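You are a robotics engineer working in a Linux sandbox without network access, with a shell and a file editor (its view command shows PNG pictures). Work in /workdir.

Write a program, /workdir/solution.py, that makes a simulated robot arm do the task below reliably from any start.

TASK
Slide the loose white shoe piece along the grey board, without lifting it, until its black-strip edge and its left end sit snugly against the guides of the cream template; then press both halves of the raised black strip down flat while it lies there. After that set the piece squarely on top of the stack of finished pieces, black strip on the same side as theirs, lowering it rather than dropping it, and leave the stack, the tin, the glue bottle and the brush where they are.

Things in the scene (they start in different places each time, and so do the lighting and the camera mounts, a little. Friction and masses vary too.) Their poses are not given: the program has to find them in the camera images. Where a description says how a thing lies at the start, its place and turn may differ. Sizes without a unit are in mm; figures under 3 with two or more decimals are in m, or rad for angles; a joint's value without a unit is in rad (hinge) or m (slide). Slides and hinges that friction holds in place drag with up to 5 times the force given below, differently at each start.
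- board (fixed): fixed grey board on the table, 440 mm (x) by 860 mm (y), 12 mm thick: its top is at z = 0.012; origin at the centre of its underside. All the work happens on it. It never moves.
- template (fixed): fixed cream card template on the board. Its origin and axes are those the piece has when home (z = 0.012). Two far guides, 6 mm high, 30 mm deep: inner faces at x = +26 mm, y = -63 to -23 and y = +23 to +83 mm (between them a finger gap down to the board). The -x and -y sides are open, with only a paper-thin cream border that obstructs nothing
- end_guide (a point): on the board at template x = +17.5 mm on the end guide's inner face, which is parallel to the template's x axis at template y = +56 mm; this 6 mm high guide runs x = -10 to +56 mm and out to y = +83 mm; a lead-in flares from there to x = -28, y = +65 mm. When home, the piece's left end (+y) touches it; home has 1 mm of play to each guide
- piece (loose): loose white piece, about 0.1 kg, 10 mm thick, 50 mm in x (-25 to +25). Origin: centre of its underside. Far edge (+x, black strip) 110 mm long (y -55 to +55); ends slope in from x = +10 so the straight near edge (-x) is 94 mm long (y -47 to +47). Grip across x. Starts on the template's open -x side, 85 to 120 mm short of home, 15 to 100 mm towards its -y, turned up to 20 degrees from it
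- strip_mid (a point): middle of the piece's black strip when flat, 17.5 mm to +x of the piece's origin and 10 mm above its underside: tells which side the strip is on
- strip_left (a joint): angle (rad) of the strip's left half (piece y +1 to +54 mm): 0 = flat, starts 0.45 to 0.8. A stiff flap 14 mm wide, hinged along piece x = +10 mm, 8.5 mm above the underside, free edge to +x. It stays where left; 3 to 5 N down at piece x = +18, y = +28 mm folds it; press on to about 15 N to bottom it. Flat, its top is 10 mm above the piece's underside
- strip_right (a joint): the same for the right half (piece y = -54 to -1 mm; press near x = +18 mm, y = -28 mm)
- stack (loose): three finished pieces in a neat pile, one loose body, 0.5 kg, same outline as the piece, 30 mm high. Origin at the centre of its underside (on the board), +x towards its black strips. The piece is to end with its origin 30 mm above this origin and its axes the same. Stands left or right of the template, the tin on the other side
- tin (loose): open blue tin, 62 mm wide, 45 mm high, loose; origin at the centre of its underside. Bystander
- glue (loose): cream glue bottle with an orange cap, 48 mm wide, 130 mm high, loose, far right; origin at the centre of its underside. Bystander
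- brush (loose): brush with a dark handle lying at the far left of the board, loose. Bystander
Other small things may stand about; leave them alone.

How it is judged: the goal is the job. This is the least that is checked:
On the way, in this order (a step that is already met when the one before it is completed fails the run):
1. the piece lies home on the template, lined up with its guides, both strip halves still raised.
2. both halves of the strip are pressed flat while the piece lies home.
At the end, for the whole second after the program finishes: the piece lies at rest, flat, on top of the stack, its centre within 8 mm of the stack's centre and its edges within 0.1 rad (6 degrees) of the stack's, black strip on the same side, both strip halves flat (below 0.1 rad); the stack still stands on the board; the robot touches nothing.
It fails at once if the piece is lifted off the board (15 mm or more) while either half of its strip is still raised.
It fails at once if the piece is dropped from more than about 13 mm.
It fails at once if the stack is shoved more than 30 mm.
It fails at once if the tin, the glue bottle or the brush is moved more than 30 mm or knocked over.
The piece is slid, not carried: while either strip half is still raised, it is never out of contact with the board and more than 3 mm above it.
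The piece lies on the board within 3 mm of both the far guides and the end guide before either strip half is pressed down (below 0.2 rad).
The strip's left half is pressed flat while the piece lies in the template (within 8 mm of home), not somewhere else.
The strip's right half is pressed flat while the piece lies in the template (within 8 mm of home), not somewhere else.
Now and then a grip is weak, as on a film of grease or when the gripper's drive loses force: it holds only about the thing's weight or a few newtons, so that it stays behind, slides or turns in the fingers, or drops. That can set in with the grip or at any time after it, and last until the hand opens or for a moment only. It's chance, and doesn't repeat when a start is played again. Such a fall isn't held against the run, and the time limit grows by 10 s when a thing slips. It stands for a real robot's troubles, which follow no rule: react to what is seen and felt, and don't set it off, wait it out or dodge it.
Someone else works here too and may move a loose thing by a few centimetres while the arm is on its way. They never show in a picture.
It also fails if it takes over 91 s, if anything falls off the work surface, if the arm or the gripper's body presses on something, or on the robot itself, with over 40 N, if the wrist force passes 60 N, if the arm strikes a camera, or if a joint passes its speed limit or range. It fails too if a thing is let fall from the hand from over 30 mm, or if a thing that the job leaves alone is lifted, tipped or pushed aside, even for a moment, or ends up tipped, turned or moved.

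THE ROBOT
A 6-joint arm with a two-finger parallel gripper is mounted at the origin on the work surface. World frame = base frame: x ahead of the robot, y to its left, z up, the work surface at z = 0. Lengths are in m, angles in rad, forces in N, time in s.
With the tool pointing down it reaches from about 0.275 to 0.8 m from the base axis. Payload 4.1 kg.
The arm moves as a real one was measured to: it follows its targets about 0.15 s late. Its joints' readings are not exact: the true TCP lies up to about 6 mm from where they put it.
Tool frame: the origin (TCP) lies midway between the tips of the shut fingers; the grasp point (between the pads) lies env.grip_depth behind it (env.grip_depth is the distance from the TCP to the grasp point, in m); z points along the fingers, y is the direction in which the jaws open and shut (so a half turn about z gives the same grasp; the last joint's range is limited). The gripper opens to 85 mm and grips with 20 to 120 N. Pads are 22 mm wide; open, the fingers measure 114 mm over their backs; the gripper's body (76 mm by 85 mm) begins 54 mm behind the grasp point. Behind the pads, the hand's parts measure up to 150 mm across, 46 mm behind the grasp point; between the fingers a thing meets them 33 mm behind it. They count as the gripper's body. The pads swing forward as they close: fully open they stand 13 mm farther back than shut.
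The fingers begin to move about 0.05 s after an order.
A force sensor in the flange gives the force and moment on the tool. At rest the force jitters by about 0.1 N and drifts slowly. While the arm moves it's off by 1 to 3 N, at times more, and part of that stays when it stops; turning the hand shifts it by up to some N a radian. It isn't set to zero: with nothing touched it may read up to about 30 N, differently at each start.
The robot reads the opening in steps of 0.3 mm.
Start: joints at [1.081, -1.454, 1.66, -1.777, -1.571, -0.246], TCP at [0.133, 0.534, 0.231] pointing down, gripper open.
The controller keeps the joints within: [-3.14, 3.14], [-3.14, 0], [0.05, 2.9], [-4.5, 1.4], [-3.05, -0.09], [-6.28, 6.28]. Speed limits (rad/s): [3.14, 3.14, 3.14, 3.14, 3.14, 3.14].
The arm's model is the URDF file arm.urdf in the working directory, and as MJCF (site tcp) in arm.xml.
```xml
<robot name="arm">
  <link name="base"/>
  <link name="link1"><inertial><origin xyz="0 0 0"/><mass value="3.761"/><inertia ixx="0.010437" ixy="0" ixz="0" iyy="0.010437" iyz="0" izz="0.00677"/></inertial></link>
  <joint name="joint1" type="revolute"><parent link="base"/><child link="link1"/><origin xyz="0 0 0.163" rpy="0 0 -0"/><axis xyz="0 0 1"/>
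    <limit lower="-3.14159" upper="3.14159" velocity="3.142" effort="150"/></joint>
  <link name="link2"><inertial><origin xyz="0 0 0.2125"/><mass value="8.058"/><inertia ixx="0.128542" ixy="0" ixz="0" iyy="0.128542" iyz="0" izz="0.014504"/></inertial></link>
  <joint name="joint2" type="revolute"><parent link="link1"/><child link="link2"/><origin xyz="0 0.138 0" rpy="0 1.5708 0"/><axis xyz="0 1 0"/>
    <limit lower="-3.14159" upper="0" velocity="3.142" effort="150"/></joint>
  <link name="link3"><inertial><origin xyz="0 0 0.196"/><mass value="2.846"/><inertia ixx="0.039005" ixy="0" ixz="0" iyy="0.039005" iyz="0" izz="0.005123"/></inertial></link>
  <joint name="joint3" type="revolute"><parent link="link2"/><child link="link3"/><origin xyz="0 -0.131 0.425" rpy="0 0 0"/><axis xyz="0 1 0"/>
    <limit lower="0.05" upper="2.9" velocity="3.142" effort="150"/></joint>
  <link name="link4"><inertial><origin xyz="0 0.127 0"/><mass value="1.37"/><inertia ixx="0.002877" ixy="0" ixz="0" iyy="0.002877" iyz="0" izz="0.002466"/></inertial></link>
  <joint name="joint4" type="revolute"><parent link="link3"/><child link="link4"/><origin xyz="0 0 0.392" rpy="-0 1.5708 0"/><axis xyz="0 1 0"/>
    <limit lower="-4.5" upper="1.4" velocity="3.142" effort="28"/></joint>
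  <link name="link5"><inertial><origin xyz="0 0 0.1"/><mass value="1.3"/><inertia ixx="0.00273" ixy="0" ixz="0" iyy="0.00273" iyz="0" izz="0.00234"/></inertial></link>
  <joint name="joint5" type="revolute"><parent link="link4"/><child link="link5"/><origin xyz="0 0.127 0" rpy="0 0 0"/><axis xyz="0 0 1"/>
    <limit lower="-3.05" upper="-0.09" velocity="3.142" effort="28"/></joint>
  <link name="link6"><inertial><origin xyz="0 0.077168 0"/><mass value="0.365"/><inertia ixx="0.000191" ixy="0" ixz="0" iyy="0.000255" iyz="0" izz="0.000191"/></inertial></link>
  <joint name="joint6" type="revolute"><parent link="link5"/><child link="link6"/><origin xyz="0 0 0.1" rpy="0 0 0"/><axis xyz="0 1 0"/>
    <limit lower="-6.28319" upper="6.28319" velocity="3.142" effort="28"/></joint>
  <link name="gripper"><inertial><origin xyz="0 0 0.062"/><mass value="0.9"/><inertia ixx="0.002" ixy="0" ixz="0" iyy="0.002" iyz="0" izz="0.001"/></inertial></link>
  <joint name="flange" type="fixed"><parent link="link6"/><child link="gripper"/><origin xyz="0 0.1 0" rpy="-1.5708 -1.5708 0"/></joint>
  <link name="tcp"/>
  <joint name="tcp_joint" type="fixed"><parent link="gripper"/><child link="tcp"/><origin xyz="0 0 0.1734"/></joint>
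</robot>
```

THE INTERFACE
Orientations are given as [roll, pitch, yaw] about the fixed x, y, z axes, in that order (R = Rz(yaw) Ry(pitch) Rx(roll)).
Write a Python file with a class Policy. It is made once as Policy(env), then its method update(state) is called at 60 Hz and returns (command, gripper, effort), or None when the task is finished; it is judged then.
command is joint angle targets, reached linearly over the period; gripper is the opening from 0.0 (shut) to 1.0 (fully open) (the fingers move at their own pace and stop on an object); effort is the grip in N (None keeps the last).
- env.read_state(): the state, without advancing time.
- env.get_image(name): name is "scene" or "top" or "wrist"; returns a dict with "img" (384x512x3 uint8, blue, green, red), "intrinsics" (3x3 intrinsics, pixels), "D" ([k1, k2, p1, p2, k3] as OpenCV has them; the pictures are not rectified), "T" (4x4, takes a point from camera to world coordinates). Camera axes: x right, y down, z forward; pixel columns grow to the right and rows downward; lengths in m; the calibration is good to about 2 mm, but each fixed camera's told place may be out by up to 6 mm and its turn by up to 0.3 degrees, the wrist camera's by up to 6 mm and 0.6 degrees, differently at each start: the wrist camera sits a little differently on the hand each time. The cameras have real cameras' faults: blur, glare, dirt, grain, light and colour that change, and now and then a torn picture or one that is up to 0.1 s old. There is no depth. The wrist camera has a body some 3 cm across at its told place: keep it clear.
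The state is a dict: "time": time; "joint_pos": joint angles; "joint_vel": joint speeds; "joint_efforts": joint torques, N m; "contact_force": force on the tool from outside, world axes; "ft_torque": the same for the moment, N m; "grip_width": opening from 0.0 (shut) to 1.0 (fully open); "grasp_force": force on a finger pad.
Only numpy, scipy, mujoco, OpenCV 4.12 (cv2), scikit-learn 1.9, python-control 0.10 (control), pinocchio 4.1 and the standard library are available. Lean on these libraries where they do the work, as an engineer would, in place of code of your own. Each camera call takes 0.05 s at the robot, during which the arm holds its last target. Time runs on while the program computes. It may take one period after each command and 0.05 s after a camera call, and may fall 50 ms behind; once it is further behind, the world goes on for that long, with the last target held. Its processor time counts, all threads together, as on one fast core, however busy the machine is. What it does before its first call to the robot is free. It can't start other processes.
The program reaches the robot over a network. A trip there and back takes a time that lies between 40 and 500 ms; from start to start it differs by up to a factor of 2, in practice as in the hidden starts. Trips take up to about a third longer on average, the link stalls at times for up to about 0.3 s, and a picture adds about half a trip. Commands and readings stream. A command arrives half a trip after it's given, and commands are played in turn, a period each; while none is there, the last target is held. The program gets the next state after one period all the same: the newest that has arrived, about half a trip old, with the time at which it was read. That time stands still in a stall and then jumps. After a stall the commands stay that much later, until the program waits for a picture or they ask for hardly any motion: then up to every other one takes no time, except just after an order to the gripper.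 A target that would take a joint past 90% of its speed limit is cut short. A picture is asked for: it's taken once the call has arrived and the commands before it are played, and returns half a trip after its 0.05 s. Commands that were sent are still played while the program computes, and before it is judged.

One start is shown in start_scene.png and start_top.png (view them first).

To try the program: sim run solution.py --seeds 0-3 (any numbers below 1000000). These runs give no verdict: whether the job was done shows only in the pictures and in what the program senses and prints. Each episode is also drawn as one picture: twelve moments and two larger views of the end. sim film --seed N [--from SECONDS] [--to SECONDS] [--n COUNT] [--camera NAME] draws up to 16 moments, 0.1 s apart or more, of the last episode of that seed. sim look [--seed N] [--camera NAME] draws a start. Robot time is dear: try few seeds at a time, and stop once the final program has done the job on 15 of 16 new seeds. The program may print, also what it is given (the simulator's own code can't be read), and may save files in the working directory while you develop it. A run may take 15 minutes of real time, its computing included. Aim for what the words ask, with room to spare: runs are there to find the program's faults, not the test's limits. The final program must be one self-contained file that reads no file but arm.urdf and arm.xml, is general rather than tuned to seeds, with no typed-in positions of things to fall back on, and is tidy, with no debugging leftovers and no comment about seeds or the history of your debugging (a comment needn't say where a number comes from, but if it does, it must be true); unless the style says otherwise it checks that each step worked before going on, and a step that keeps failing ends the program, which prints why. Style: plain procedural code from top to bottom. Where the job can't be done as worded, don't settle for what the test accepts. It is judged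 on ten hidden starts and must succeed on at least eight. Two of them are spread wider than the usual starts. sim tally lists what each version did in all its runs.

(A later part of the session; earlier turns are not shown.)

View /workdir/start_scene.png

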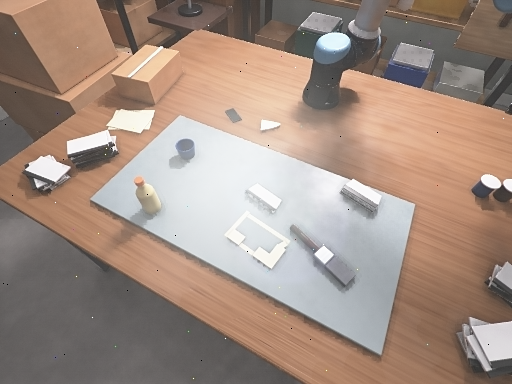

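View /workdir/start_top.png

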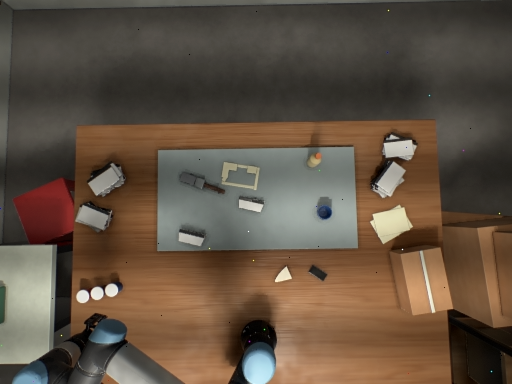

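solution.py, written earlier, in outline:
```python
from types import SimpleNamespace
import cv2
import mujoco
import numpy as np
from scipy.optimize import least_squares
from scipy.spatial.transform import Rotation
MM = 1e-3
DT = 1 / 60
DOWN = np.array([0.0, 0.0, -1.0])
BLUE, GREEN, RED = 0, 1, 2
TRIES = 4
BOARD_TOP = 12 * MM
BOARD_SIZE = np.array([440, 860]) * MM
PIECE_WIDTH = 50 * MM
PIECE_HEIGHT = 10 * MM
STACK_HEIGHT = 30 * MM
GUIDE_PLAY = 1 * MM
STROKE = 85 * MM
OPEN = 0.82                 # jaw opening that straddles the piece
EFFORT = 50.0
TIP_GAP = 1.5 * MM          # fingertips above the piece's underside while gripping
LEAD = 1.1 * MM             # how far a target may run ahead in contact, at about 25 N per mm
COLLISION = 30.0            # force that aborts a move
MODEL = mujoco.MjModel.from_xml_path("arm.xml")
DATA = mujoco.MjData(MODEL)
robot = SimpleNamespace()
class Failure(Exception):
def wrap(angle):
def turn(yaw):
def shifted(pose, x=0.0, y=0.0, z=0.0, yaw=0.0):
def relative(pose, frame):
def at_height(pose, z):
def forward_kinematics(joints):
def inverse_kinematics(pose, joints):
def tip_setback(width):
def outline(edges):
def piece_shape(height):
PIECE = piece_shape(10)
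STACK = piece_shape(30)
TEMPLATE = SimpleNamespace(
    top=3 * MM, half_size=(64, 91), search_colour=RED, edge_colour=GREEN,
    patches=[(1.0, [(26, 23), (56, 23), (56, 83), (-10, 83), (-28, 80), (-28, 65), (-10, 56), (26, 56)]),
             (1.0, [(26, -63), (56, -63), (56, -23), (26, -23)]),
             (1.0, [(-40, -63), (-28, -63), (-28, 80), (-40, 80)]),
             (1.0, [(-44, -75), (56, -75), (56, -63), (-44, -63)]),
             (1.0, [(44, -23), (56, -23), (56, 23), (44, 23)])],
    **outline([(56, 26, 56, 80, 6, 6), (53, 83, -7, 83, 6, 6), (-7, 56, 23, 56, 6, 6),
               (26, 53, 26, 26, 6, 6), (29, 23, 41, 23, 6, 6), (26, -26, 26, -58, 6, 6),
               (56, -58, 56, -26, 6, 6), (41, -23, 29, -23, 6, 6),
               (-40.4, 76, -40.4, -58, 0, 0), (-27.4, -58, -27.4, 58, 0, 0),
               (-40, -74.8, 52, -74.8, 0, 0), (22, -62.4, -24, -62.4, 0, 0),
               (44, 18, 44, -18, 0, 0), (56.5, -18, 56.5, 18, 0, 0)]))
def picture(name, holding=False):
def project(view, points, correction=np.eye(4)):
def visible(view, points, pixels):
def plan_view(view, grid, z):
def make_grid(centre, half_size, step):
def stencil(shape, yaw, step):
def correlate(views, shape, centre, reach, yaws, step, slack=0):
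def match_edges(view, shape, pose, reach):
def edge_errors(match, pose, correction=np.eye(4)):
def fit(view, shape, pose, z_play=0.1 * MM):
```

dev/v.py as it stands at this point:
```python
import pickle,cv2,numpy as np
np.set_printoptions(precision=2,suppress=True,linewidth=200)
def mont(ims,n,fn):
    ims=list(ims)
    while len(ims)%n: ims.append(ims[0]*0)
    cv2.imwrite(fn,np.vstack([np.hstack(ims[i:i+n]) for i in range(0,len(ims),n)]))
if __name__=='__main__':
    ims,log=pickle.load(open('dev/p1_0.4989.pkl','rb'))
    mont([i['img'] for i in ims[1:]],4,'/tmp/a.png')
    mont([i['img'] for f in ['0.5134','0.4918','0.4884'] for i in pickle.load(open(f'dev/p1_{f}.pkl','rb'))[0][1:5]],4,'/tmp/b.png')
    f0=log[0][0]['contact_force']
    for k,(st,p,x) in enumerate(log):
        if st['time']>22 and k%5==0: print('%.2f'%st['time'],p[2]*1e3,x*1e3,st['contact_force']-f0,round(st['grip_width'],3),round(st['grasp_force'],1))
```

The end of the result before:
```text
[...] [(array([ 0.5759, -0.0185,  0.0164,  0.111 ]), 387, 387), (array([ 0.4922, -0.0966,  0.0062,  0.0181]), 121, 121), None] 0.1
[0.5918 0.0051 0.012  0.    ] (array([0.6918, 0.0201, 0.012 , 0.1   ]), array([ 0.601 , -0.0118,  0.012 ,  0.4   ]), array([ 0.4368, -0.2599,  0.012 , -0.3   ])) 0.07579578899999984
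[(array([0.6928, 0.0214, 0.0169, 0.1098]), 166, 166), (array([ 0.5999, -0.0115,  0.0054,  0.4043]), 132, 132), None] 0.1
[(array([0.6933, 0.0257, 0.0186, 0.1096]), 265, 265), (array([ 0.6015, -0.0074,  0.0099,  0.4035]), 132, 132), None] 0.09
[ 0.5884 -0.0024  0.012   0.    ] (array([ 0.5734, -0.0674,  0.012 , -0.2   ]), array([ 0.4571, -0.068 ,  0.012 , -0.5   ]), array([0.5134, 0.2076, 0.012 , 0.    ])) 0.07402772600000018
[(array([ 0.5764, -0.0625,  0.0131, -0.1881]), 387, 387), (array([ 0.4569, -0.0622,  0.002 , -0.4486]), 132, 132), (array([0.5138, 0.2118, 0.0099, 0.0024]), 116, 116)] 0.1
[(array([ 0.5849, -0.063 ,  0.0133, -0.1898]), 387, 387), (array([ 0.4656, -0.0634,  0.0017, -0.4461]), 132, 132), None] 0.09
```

```bash
cd /workdir; cat > dev/off2.py <<'E'
import sys,time; sys.path[:0]=['dev','.']
from v import *
import solution as S
from types import SimpleNamespace as NS
np.set_printoptions(precision=2)
def view(im):
    S.robot.env=NS(get_image=lambda n:im); S.robot.state=im['st']
    return S.picture(im['name'])
def per_edge(sh,m,p):
    e=S.edge_errors(m,p); I=sh.edge[m.found]
    return np.array([-np.median(e[I==i]) if (I==i).any() else np.nan for i in range(sh.edge.max()+1)])
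for f in ['0.4989','0.5134','0.4918','0.4884']:
    S.robot.mount=np.eye(4)
    ims,_=pickle.load(open(f'dev/p1_{f}.pkl','rb')); V=[view(i) for i in ims]
    b=S.find_board(V[0]); th=S.find_things(V[:3],b)
    W=ims[2:4]+ims[6:10]
    t=S.calibrate_wrist([S.locate(view(v),S.TEMPLATE,th[0],z_play=.005)[1] for v in W[:3]],th[0]); print(t*1e3,S.robot.mount[:3,3]*1e3)
    for v in W:
        for sh,g in zip((S.TEMPLATE,S.PIECE,S.STACK),th):
            r=S.locate(view(v),sh,S.at_height(g,t[2]))
            if r: print('  ',r[0]*1e3,per_edge(sh,r[1],r[0]))
im=ims[0]; out=[]
for s in range(64):
    im['img']=cv2.imread(f'dev/tops/{s}.png'); v=view(im); b=S.find_board(v); th=S.find_things([v],b)
    if not th: print(s,'none'); continue
    g=S.make_grid(b,(.2,.43),.004); pl,_=S.plan_view(v,g,.135); sc=cv2.blur((pl[...,2]-pl[...,1]),(4,4)); sc[:30]=0; sc[:,110:]=0; sc[88:]=0
    gl=np.r_[g[np.unravel_index(sc.argmax(),sc.shape)],0,0]
    print(s,'T',(th[0]-b)[[0,1,3]],'P',S.relative(th[1],th[0])[[0,1,3]],'S',(th[2]-b)[[0,1,3]],'G',(gl-b)[:2],'G-T',S.relative(gl,th[0])[:2],'G-S',S.relative(gl,th[2])[:2])
E
python dev/off2.py
```

```text
[ 627.51  -60.66   15.33 -218.66] [-4.93 -0.79  2.62]
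   [ 627.51  -60.68   15.35 -218.96] [-0.13  0.08 -0.4   0.03 -0.37  0.07 -0.17  0.4  -0.05 -0.03  0.14 -0.21 -0.07  0.17]
   [533.23 -61.58  15.31 -62.35] [-0.31 -0.32 -0.65 -0.53]
   [ 615.87 -220.97   15.33 -272.81] [  nan -0.01   nan  0.03]
   [ 627.48  -60.63   15.32 -219.35] [-0.1  -0.02 -0.11   nan -0.23   nan -0.43  0.47 -0.05  0.02  0.1   0.    0.09  0.12]
   [533.65 -63.22  15.3  -63.71] [-0.8  -0.45 -0.32 -2.11]
   [ 627.55  -60.69   15.33 -218.02] [-0.24  0.03 -0.12   nan -0.34   nan -0.66   nan -0.28 -0.19  0.45  0.5   0.16  0.4 ]
   [530.9  -63.38   5.93 -58.6 ] [-0.19 -0.1   0.2   1.63]
   [ 627.6   -60.91   15.33 -218.15] [ 0.15 -0.1    nan   nan -0.4    nan -0.47   nan -0.01 -0.15  0.09  0.23 -0.02  0.79]
   [530.49 -63.49   6.27 -53.63] [-0.02  0.01  0.04   nan]
   [ 627.41  -62.79   16.13 -222.05] [ 0.03 -0.04   nan   nan -0.08   nan -0.35   nan -0.04 -0.12  0.33  0.79  0.19  1.18]
   [533.01 -65.56   9.29 -61.77] [-0.11 -0.08  0.08  0.14]
   [ 627.45  -63.41   15.34 -220.38] [  nan   nan   nan   nan -0.52   nan   nan   nan  0.25  0.23  0.32  0.11  0.05   nan]
   [532.87 -65.94  10.09 -56.96] [-0.01 -0.08  0.01  0.06]
[576.96 -17.13  13.76 110.56] [1.92 1.22 2.83]
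   [576.96 -17.14  13.75 111.35] [-0.31 -0.15 -0.52 -0.41 -0.51 -0.34 -0.19 -0.1  -0.4  -0.43 -0.12 -0.5  -0.21 -0.15]
   [495.55 -93.11  13.75  17.3 ] [-0.59 -0.43 -0.3  -1.65]
   [ 526.73 -229.15   13.76 -126.61] [-0.22 -0.3    nan  0.  ]
   [576.97 -17.15  13.77 110.09] [-0.14 -0.05 -0.6  -0.31 -0.68 -0.18 -0.15 -0.14 -0.42 -0.64 -0.01 -0.48 -0.21 -0.22]
   [493.48 -95.06   3.42  23.25] [-0.14 -0.28 -0.21  0.4 ]
[691.09  24.25  14.77 109.67] [-1.06  0.02  3.1 ]
   [691.09  24.27  14.77 108.82] [  nan -0.02 -0.66   nan   nan   nan   nan   nan -0.41 -0.48 -0.08 -0.5    nan   nan]
   [597.61  -7.53  14.75 402.96] [-0.74 -0.39 -1.63 -0.25]
   [691.07  24.27  14.77 110.31] [-0.28   nan   nan   nan -0.49   nan -0.4   0.19 -0.46 -0.47 -0.07 -0.4  -0.62  0.01]
   [599.17  -8.7    6.92 402.74] [-0.37 -0.22  0.26  0.41]
[ 582.19  -58.66   12.13 -191.55] [0.23 0.3  0.22]
   [ 582.19  -58.7    12.13 -190.37] [-0.2  -0.08 -0.68 -0.42 -0.56 -0.23 -0.17 -0.24 -0.45 -0.5  -0.11 -0.53 -0.25 -0.18]
   [ 465.72  -57.58   12.12 -447.  ] [-0.64 -0.48 -0.27 -1.47]
   [519.84 214.67  12.13   2.77] [-0.14 -0.13 -0.01   nan]
   [ 582.19  -58.65   12.12 -192.47] [-0.11 -0.21 -0.66 -0.27 -0.69 -0.1  -0.21 -0.06 -0.36 -0.61 -0.1  -0.58 -0.32 -0.13]
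   [ 465.83  -58.45   12.11 -447.12] [-1.17 -0.37 -0.18 -2.47]
0 T [ 0.04 -0.07 -0.2 ] P [-0.09 -0.02  0.2 ] S [ 0.03 -0.24 -0.3 ] G [ 0.01 -0.43] G-T [ 0.05 -0.36] G-S [ 0.04 -0.19]
1 T [-0.04  0.09  0.2 ] P [-0.1  -0.07 -0.1 ] S [-0.08  0.26  0.  ] G [-0.03 -0.43] G-T [-0.1  -0.51] G-S [ 0.05 -0.69]
2 T [ 0.08 -0.01 -0.2 ] P [-0.1  -0.04 -0.3 ] S [-0.08 -0.23 -0.15] G [ 0.15 -0.43] G-T [ 0.15 -0.4 ] G-S [ 0.26 -0.17]
3 T [-0.01  0.07 -0.  ] P [-0.12 -0.07 -0.3 ] S [-0.18 -0.23  0.  ] G [ 0.07 -0.43] G-T [ 0.08 -0.51] G-S [ 0.24 -0.2 ]
4 T [ 0.02  0.14 -0.2 ] P [-0.09 -0.07 -0.2 ] S [-0.01  0.36  0.  ] G [-0.08 -0.42] G-T [ 0.01 -0.57] G-S [-0.08 -0.78]
5 T [-0.01  0.01 -0.1 ] P [-0.12 -0.07 -0.3 ] S [-0.11 -0.23 -0.15] G [ 0.15 -0.19] G-T [ 0.17 -0.18] G-S [0.25 0.08]
6 T [ 0.02  0.   -0.1 ] P [-0.08 -0.05 -0.1 ] S [-0.15 -0.29  0.15] G [ 0.15 -0.2 ] G-T [ 0.15 -0.18] G-S [0.3  0.05]
7 T [ 0.   -0.06 -0.1 ] P [-0.12 -0.02  0.2 ] S [-0.02  0.22 -0.15] G [ 0.14 -0.22] G-T [ 0.15 -0.15] G-S [ 0.22 -0.41]
8 T [-0.02 -0.04  0.1 ] P [-0.09 -0.07 -0.1 ] S [-0.07 -0.25 -0.15] G [ 0.08 -0.16] G-T [ 0.08 -0.14] G-S [0.13 0.11]
9 T [0.09 0.01 0.2 ] P [-0.09 -0.01  0.2 ] S [-0.16 -0.28 -0.15] G [ 0.15 -0.25] G-T [ 0.   -0.27] G-S [0.3  0.07]
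10 T [ 0.02  0.1  -0.2 ] P [-0.1  -0.09  0.3 ] S [-0.15  0.23 -0.15] G [ 0.14 -0.3 ] G-T [ 0.19 -0.37] G-S [ 0.36 -0.48]
11 T [-0.12 -0.29  0.2 ] P [-0.16 -0.02 -0.4 ] S [ 0.2 -0.3  0. ] G [ 0.13 -0.24] G-T [0.25 0.  ] G-S [-0.07  0.06]
12 T [-0.03 -0.03 -0.2 ] P [-0.1  -0.09 -0.2 ] S [-0.04  0.28  0.  ] G [ 0.11 -0.43] G-T [ 0.22 -0.37] G-S [ 0.15 -0.71]
13 T [-0.03  0.13 -0.1 ] P [-0.12 -0.02 -0.3 ] S [-0.04  0.33  0.15] G [ 0.15 -0.22] G-T [ 0.21 -0.33] G-S [ 0.1  -0.57]
14 T [-0.01  0.1   0.1 ] P [-0.1  -0.05  0.2 ] S [-0.17  0.22 -0.3 ] G [ 0.14 -0.25] G-T [ 0.11 -0.37] G-S [ 0.43 -0.36]
15 T [ 0.03 -0.03 -0.2 ] P [-0.1  -0.09 -0.1 ] S [-0.17  0.21  0.15] G [-0.06 -0.41] G-T [-0.02 -0.4 ] G-S [ 0.01 -0.63]
16 T [-0.04 -0.06 -0.  ] P [-0.1 -0.1  0.2] S [-0.15  0.2   0.15] G [-0.05 -0.43] G-T [-0.01 -0.38] G-S [ 0.   -0.63]
17 T [ 0.02  0.04 -0.1 ] P [-0.11 -0.07  0.1 ] S [-0.04  0.29  0.  ] G [ 0.14 -0.32] G-T [ 0.16 -0.35] G-S [ 0.17 -0.61]
18 T [ 0.02  0.08 -0.2 ] P [-0.09 -0.05  0.1 ] S [-0.11  0.33  0.  ] G [ 0.14 -0.26] G-T [ 0.19 -0.31] G-S [ 0.25 -0.59]
19 T [-0.04 -0.02 -0.2 ] P [-0.1  -0.04  0.  ] S [-0.1   0.35  0.  ] G [ 0.13 -0.41] G-T [ 0.24 -0.35] G-S [ 0.23 -0.76]
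20 T [ 0.02 -0.04 -0.  ] P [-0.11 -0.09  0.4 ] S [-0.06 -0.29 -0.15] G [ 0.13 -0.26] G-T [ 0.11 -0.23] G-S [0.19 0.06]
21 T [-0.01  0.1  -0.2 ] P [-0.1  -0.03 -0.2 ] S [-0.04 -0.36  0.15] G [ 0.13 -0.2 ] G-T [ 0.2  -0.26] G-S [0.19 0.13]
22 T [ 0.03 -0.07  0.1 ] P [-0.1  -0.02  0.2 ] S [0.21 0.36 0.  ] G [ 0.14 -0.29] G-T [ 0.09 -0.23] G-S [-0.07 -0.65]
23 T [ 0.06 -0.03 -0.2 ] P [-0.1  -0.03 -0.2 ] S [-0.07  0.34 -0.15] G [-0.01 -0.41] G-T [ 0.01 -0.39] G-S [ 0.17 -0.73]
24 T [ 0.08 -0.02 -0.  ] P [-0.1  -0.05 -0.3 ] S [-0.1  -0.28 -0.15] G [ 0.14 -0.23] G-T [ 0.06 -0.21] G-S [0.23 0.09]
25 T [ 0.09  0.05 -0.  ] P [-0.13 -0.08  0.2 ] S [-0.08 -0.34  0.3 ] G [ 0.15 -0.3 ] G-T [ 0.05 -0.35] G-S [ 0.23 -0.04]
26 T [ 0.03 -0.09 -0.  ] P [-0.09 -0.06 -0.2 ] S [-0.16  0.3  -0.15] G [ 0.14 -0.3 ] G-T [ 0.12 -0.22] G-S [ 0.39 -0.56]
27 T [ 0.03  0.12 -0.1 ] P [-0.08 -0.03 -0.2 ] S [-0.11  0.27 -0.15] G [ 0.15 -0.19] G-T [ 0.15 -0.3 ] G-S [ 0.32 -0.41]
28 T [ 0.06  0.06 -0.2 ] P [-0.11 -0.07  0.3 ] S [0.02 0.31 0.15] G [ 0.13 -0.22] G-T [ 0.12 -0.27] G-S [ 0.04 -0.55]
29 T [ 0.05  0.1  -0.1 ] P [-0.11 -0.1  -0.1 ] S [-0.16  0.18  0.  ] G [ 0.14 -0.43] G-T [ 0.14 -0.53] G-S [ 0.29 -0.61]
30 T [ 0.02  0.03 -0.  ] P [-0.09 -0.03 -0.2 ] S [-0.15 -0.21  0.15] G [-0.05 -0.42] G-T [-0.06 -0.44] G-S [ 0.07 -0.21]
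31 T [ 0.06  0.03 -0.  ] P [-0.1  -0.09 -0.3 ] S [-0.01  0.3   0.3 ] G [ 0.15 -0.33] G-T [ 0.09 -0.36] G-S [-0.04 -0.65]
32 T [ 0.06 -0.07 -0.1 ] P [-0.1  -0.02  0.1 ] S [-0.05 -0.29  0.  ] G [ 0.14 -0.43] G-T [ 0.11 -0.35] G-S [ 0.19 -0.14]
33 T [ 0.06  0.09 -0.1 ] P [-0.1  -0.07  0.  ] S [-0.03  0.36 -0.3 ] G [ 0.15 -0.29] G-T [ 0.12 -0.37] G-S [ 0.36 -0.57]
34 T [ 0.02  0.08 -0.  ] P [-0.1  -0.04  0.3 ] S [ 0.19 -0.36  0.  ] G [ 0.12 -0.26] G-T [ 0.11 -0.34] G-S [-0.07  0.1 ]
35 T [-0.05  0.1   0.2 ] P [-0.12 -0.11  0.3 ] S [-0.15 -0.29 -0.15] G [-0.05 -0.43] G-T [-0.11 -0.52] G-S [ 0.12 -0.13]
36 T [-0.07  0.12 -0.  ] P [-0.1  -0.05  0.2 ] S [-0.16  0.26  0.  ] G [ 0.15 -0.32] G-T [ 0.22 -0.44] G-S [ 0.3  -0.57]
37 T [ 0.04 -0.07  0.1 ] P [-0.11 -0.07 -0.3 ] S [-0.15 -0.33  0.15] G [ 0.15 -0.31] G-T [ 0.09 -0.25] G-S [ 0.3  -0.03]
38 T [ 0.   -0.07 -0.  ] P [-0.08 -0.1   0.  ] S [-0.02  0.28 -0.3 ] G [-0.07 -0.42] G-T [-0.07 -0.35] G-S [ 0.15 -0.69]
39 T [ 0.03 -0.03 -0.1 ] P [-0.1  -0.04 -0.2 ] S [0.2  0.34 0.  ] G [-0.04 -0.43] G-T [-0.03 -0.41] G-S [-0.24 -0.77]
40 T [ 0.06  0.   -0.2 ] P [-0.09 -0.03 -0.1 ] S [-0.13 -0.29 -0.15] G [ 0.01 -0.43] G-T [ 0.03 -0.43] G-S [ 0.16 -0.12]
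41 T [0.01 0.06 0.1 ] P [-0.09 -0.07  0.1 ] S [-0.14  0.32  0.15] G [ 0.13 -0.43] G-T [ 0.07 -0.5 ] G-S [ 0.15 -0.78]
42 T [ 0.06 -0.06 -0.  ] P [-0.12 -0.02  0.3 ] S [ 0.19 -0.38  0.  ] G [ 0.14 -0.26] G-T [ 0.09 -0.2 ] G-S [-0.04  0.12]
43 T [ 0.07 -0.1   0.1 ] P [-0.1  -0.09 -0.1 ] S [-0.12 -0.38  0.15] G [ 0.14 -0.24] G-T [ 0.06 -0.15] G-S [0.28 0.09]
44 T [-0.05  0.08  0.2 ] P [-0.11 -0.02 -0.1 ] S [-0.09 -0.36  0.  ] G [ 0.12 -0.42] G-T [ 0.07 -0.52] G-S [ 0.22 -0.06]
45 T [-0.02  0.14  0.1 ] P [-0.1  -0.04  0.1 ] S [-0.07  0.3   0.15] G [ 0.15 -0.43] G-T [ 0.11 -0.58] G-S [ 0.11 -0.76]
46 T [ 0.07  0.06 -0.  ] P [-0.08 -0.1   0.3 ] S [-0.16 -0.35  0.  ] G [ 0.15 -0.3 ] G-T [ 0.07 -0.36] G-S [0.3  0.05]
47 T [ 0.04  0.15 -0.1 ] P [-0.09 -0.07  0.2 ] S [-0.02  0.33  0.15] G [ 0.13 -0.43] G-T [ 0.15 -0.58] G-S [ 0.03 -0.78]
48 T [-0.05  0.04 -0.  ] P [-0.1  -0.03  0.  ] S [-0.02 -0.23 -0.3 ] G [-0.08 -0.43] G-T [-0.03 -0.47] G-S [-0.   -0.22]
49 T [ 0.06 -0.06 -0.  ] P [-0.09 -0.1   0.4 ] S [ 0.2  -0.17  0.  ] G [-0.05 -0.42] G-T [-0.11 -0.36] G-S [-0.25 -0.25]
50 T [-0.03  0.07  0.2 ] P [-0.11 -0.05  0.  ] S [-0.11  0.25  0.  ] G [-0.03 -0.43] G-T [-0.1  -0.49] G-S [ 0.09 -0.68]
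51 T [ 0.07  0.02 -0.1 ] P [-0.09 -0.08  0.1 ] S [-0.07  0.26  0.15] G [ 0.14 -0.21] G-T [ 0.08 -0.22] G-S [ 0.14 -0.49]
52 T [ 0.02  0.03 -0.2 ] P [-0.1  -0.02 -0.3 ] S [-0.07  0.33  0.  ] G [ 0.12 -0.42] G-T [ 0.19 -0.42] G-S [ 0.19 -0.74]
53 T [ 0.09 -0.07  0.2 ] P [-0.12 -0.04  0.2 ] S [0.2  0.35 0.  ] G [ 0.15 -0.34] G-T [-0.   -0.27] G-S [-0.05 -0.69]
54 T [ 0.03  0.07 -0.  ] P [-0.12 -0.07 -0.2 ] S [-0.17  0.21  0.15] G [-0.08 -0.43] G-T [-0.1 -0.5] G-S [-0.01 -0.64]
55 T [ 0.06  0.01 -0.1 ] P [-0.1  -0.03  0.3 ] S [-0.18 -0.3   0.  ] G [ 0.14 -0.2 ] G-T [ 0.1 -0.2] G-S [0.32 0.1 ]
56 T [0.04 0.01 0.1 ] P [-0.1  -0.08 -0.1 ] S [-0.16 -0.33  0.  ] G [ 0.14 -0.43] G-T [ 0.06 -0.45] G-S [ 0.3  -0.11]
57 T [-0.01  0.07 -0.  ] P [-0.11 -0.08  0.1 ] S [-0.12 -0.2   0.  ] G [ 0.15 -0.24] G-T [ 0.15 -0.31] G-S [ 0.27 -0.05]
58 T [-0.04  0.01 -0.2 ] P [-0.08 -0.09 -0.2 ] S [ 0.05 -0.24 -0.15] G [ 0.14 -0.17] G-T [ 0.21 -0.14] G-S [0.09 0.08]
59 T [-0.02  0.06 -0.1 ] P [-0.11 -0.09  0.4 ] S [-0.08  0.29  0.15] G [ 0.15 -0.3 ] G-T [ 0.2  -0.34] G-S [ 0.14 -0.63]
60 T [-0.06 -0.07  0.2 ] P [-0.09 -0.05  0.3 ] S [-0.17  0.33 -0.3 ] G [ 0.12 -0.29] G-T [ 0.13 -0.26] G-S [ 0.45 -0.51]
61 T [-0.02 -0.01  0.1 ] P [-0.11 -0.01  0.3 ] S [-0.08  0.3   0.  ] G [ 0.13 -0.43] G-T [ 0.11 -0.43] G-S [ 0.21 -0.73]
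62 T [ 0.04 -0.04 -0.1 ] P [-0.09 -0.03  0.3 ] S [-0.02  0.3  -0.3 ] G [-0.05 -0.43] G-T [-0.05 -0.4 ] G-S [ 0.19 -0.71]
63 T [-0.05 -0.04 -0.  ] P [-0.12 -0.09 -0.1 ] S [0.2  0.36 0.  ] G [ 0.13 -0.22] G-T [ 0.18 -0.17] G-S [-0.07 -0.58]
```

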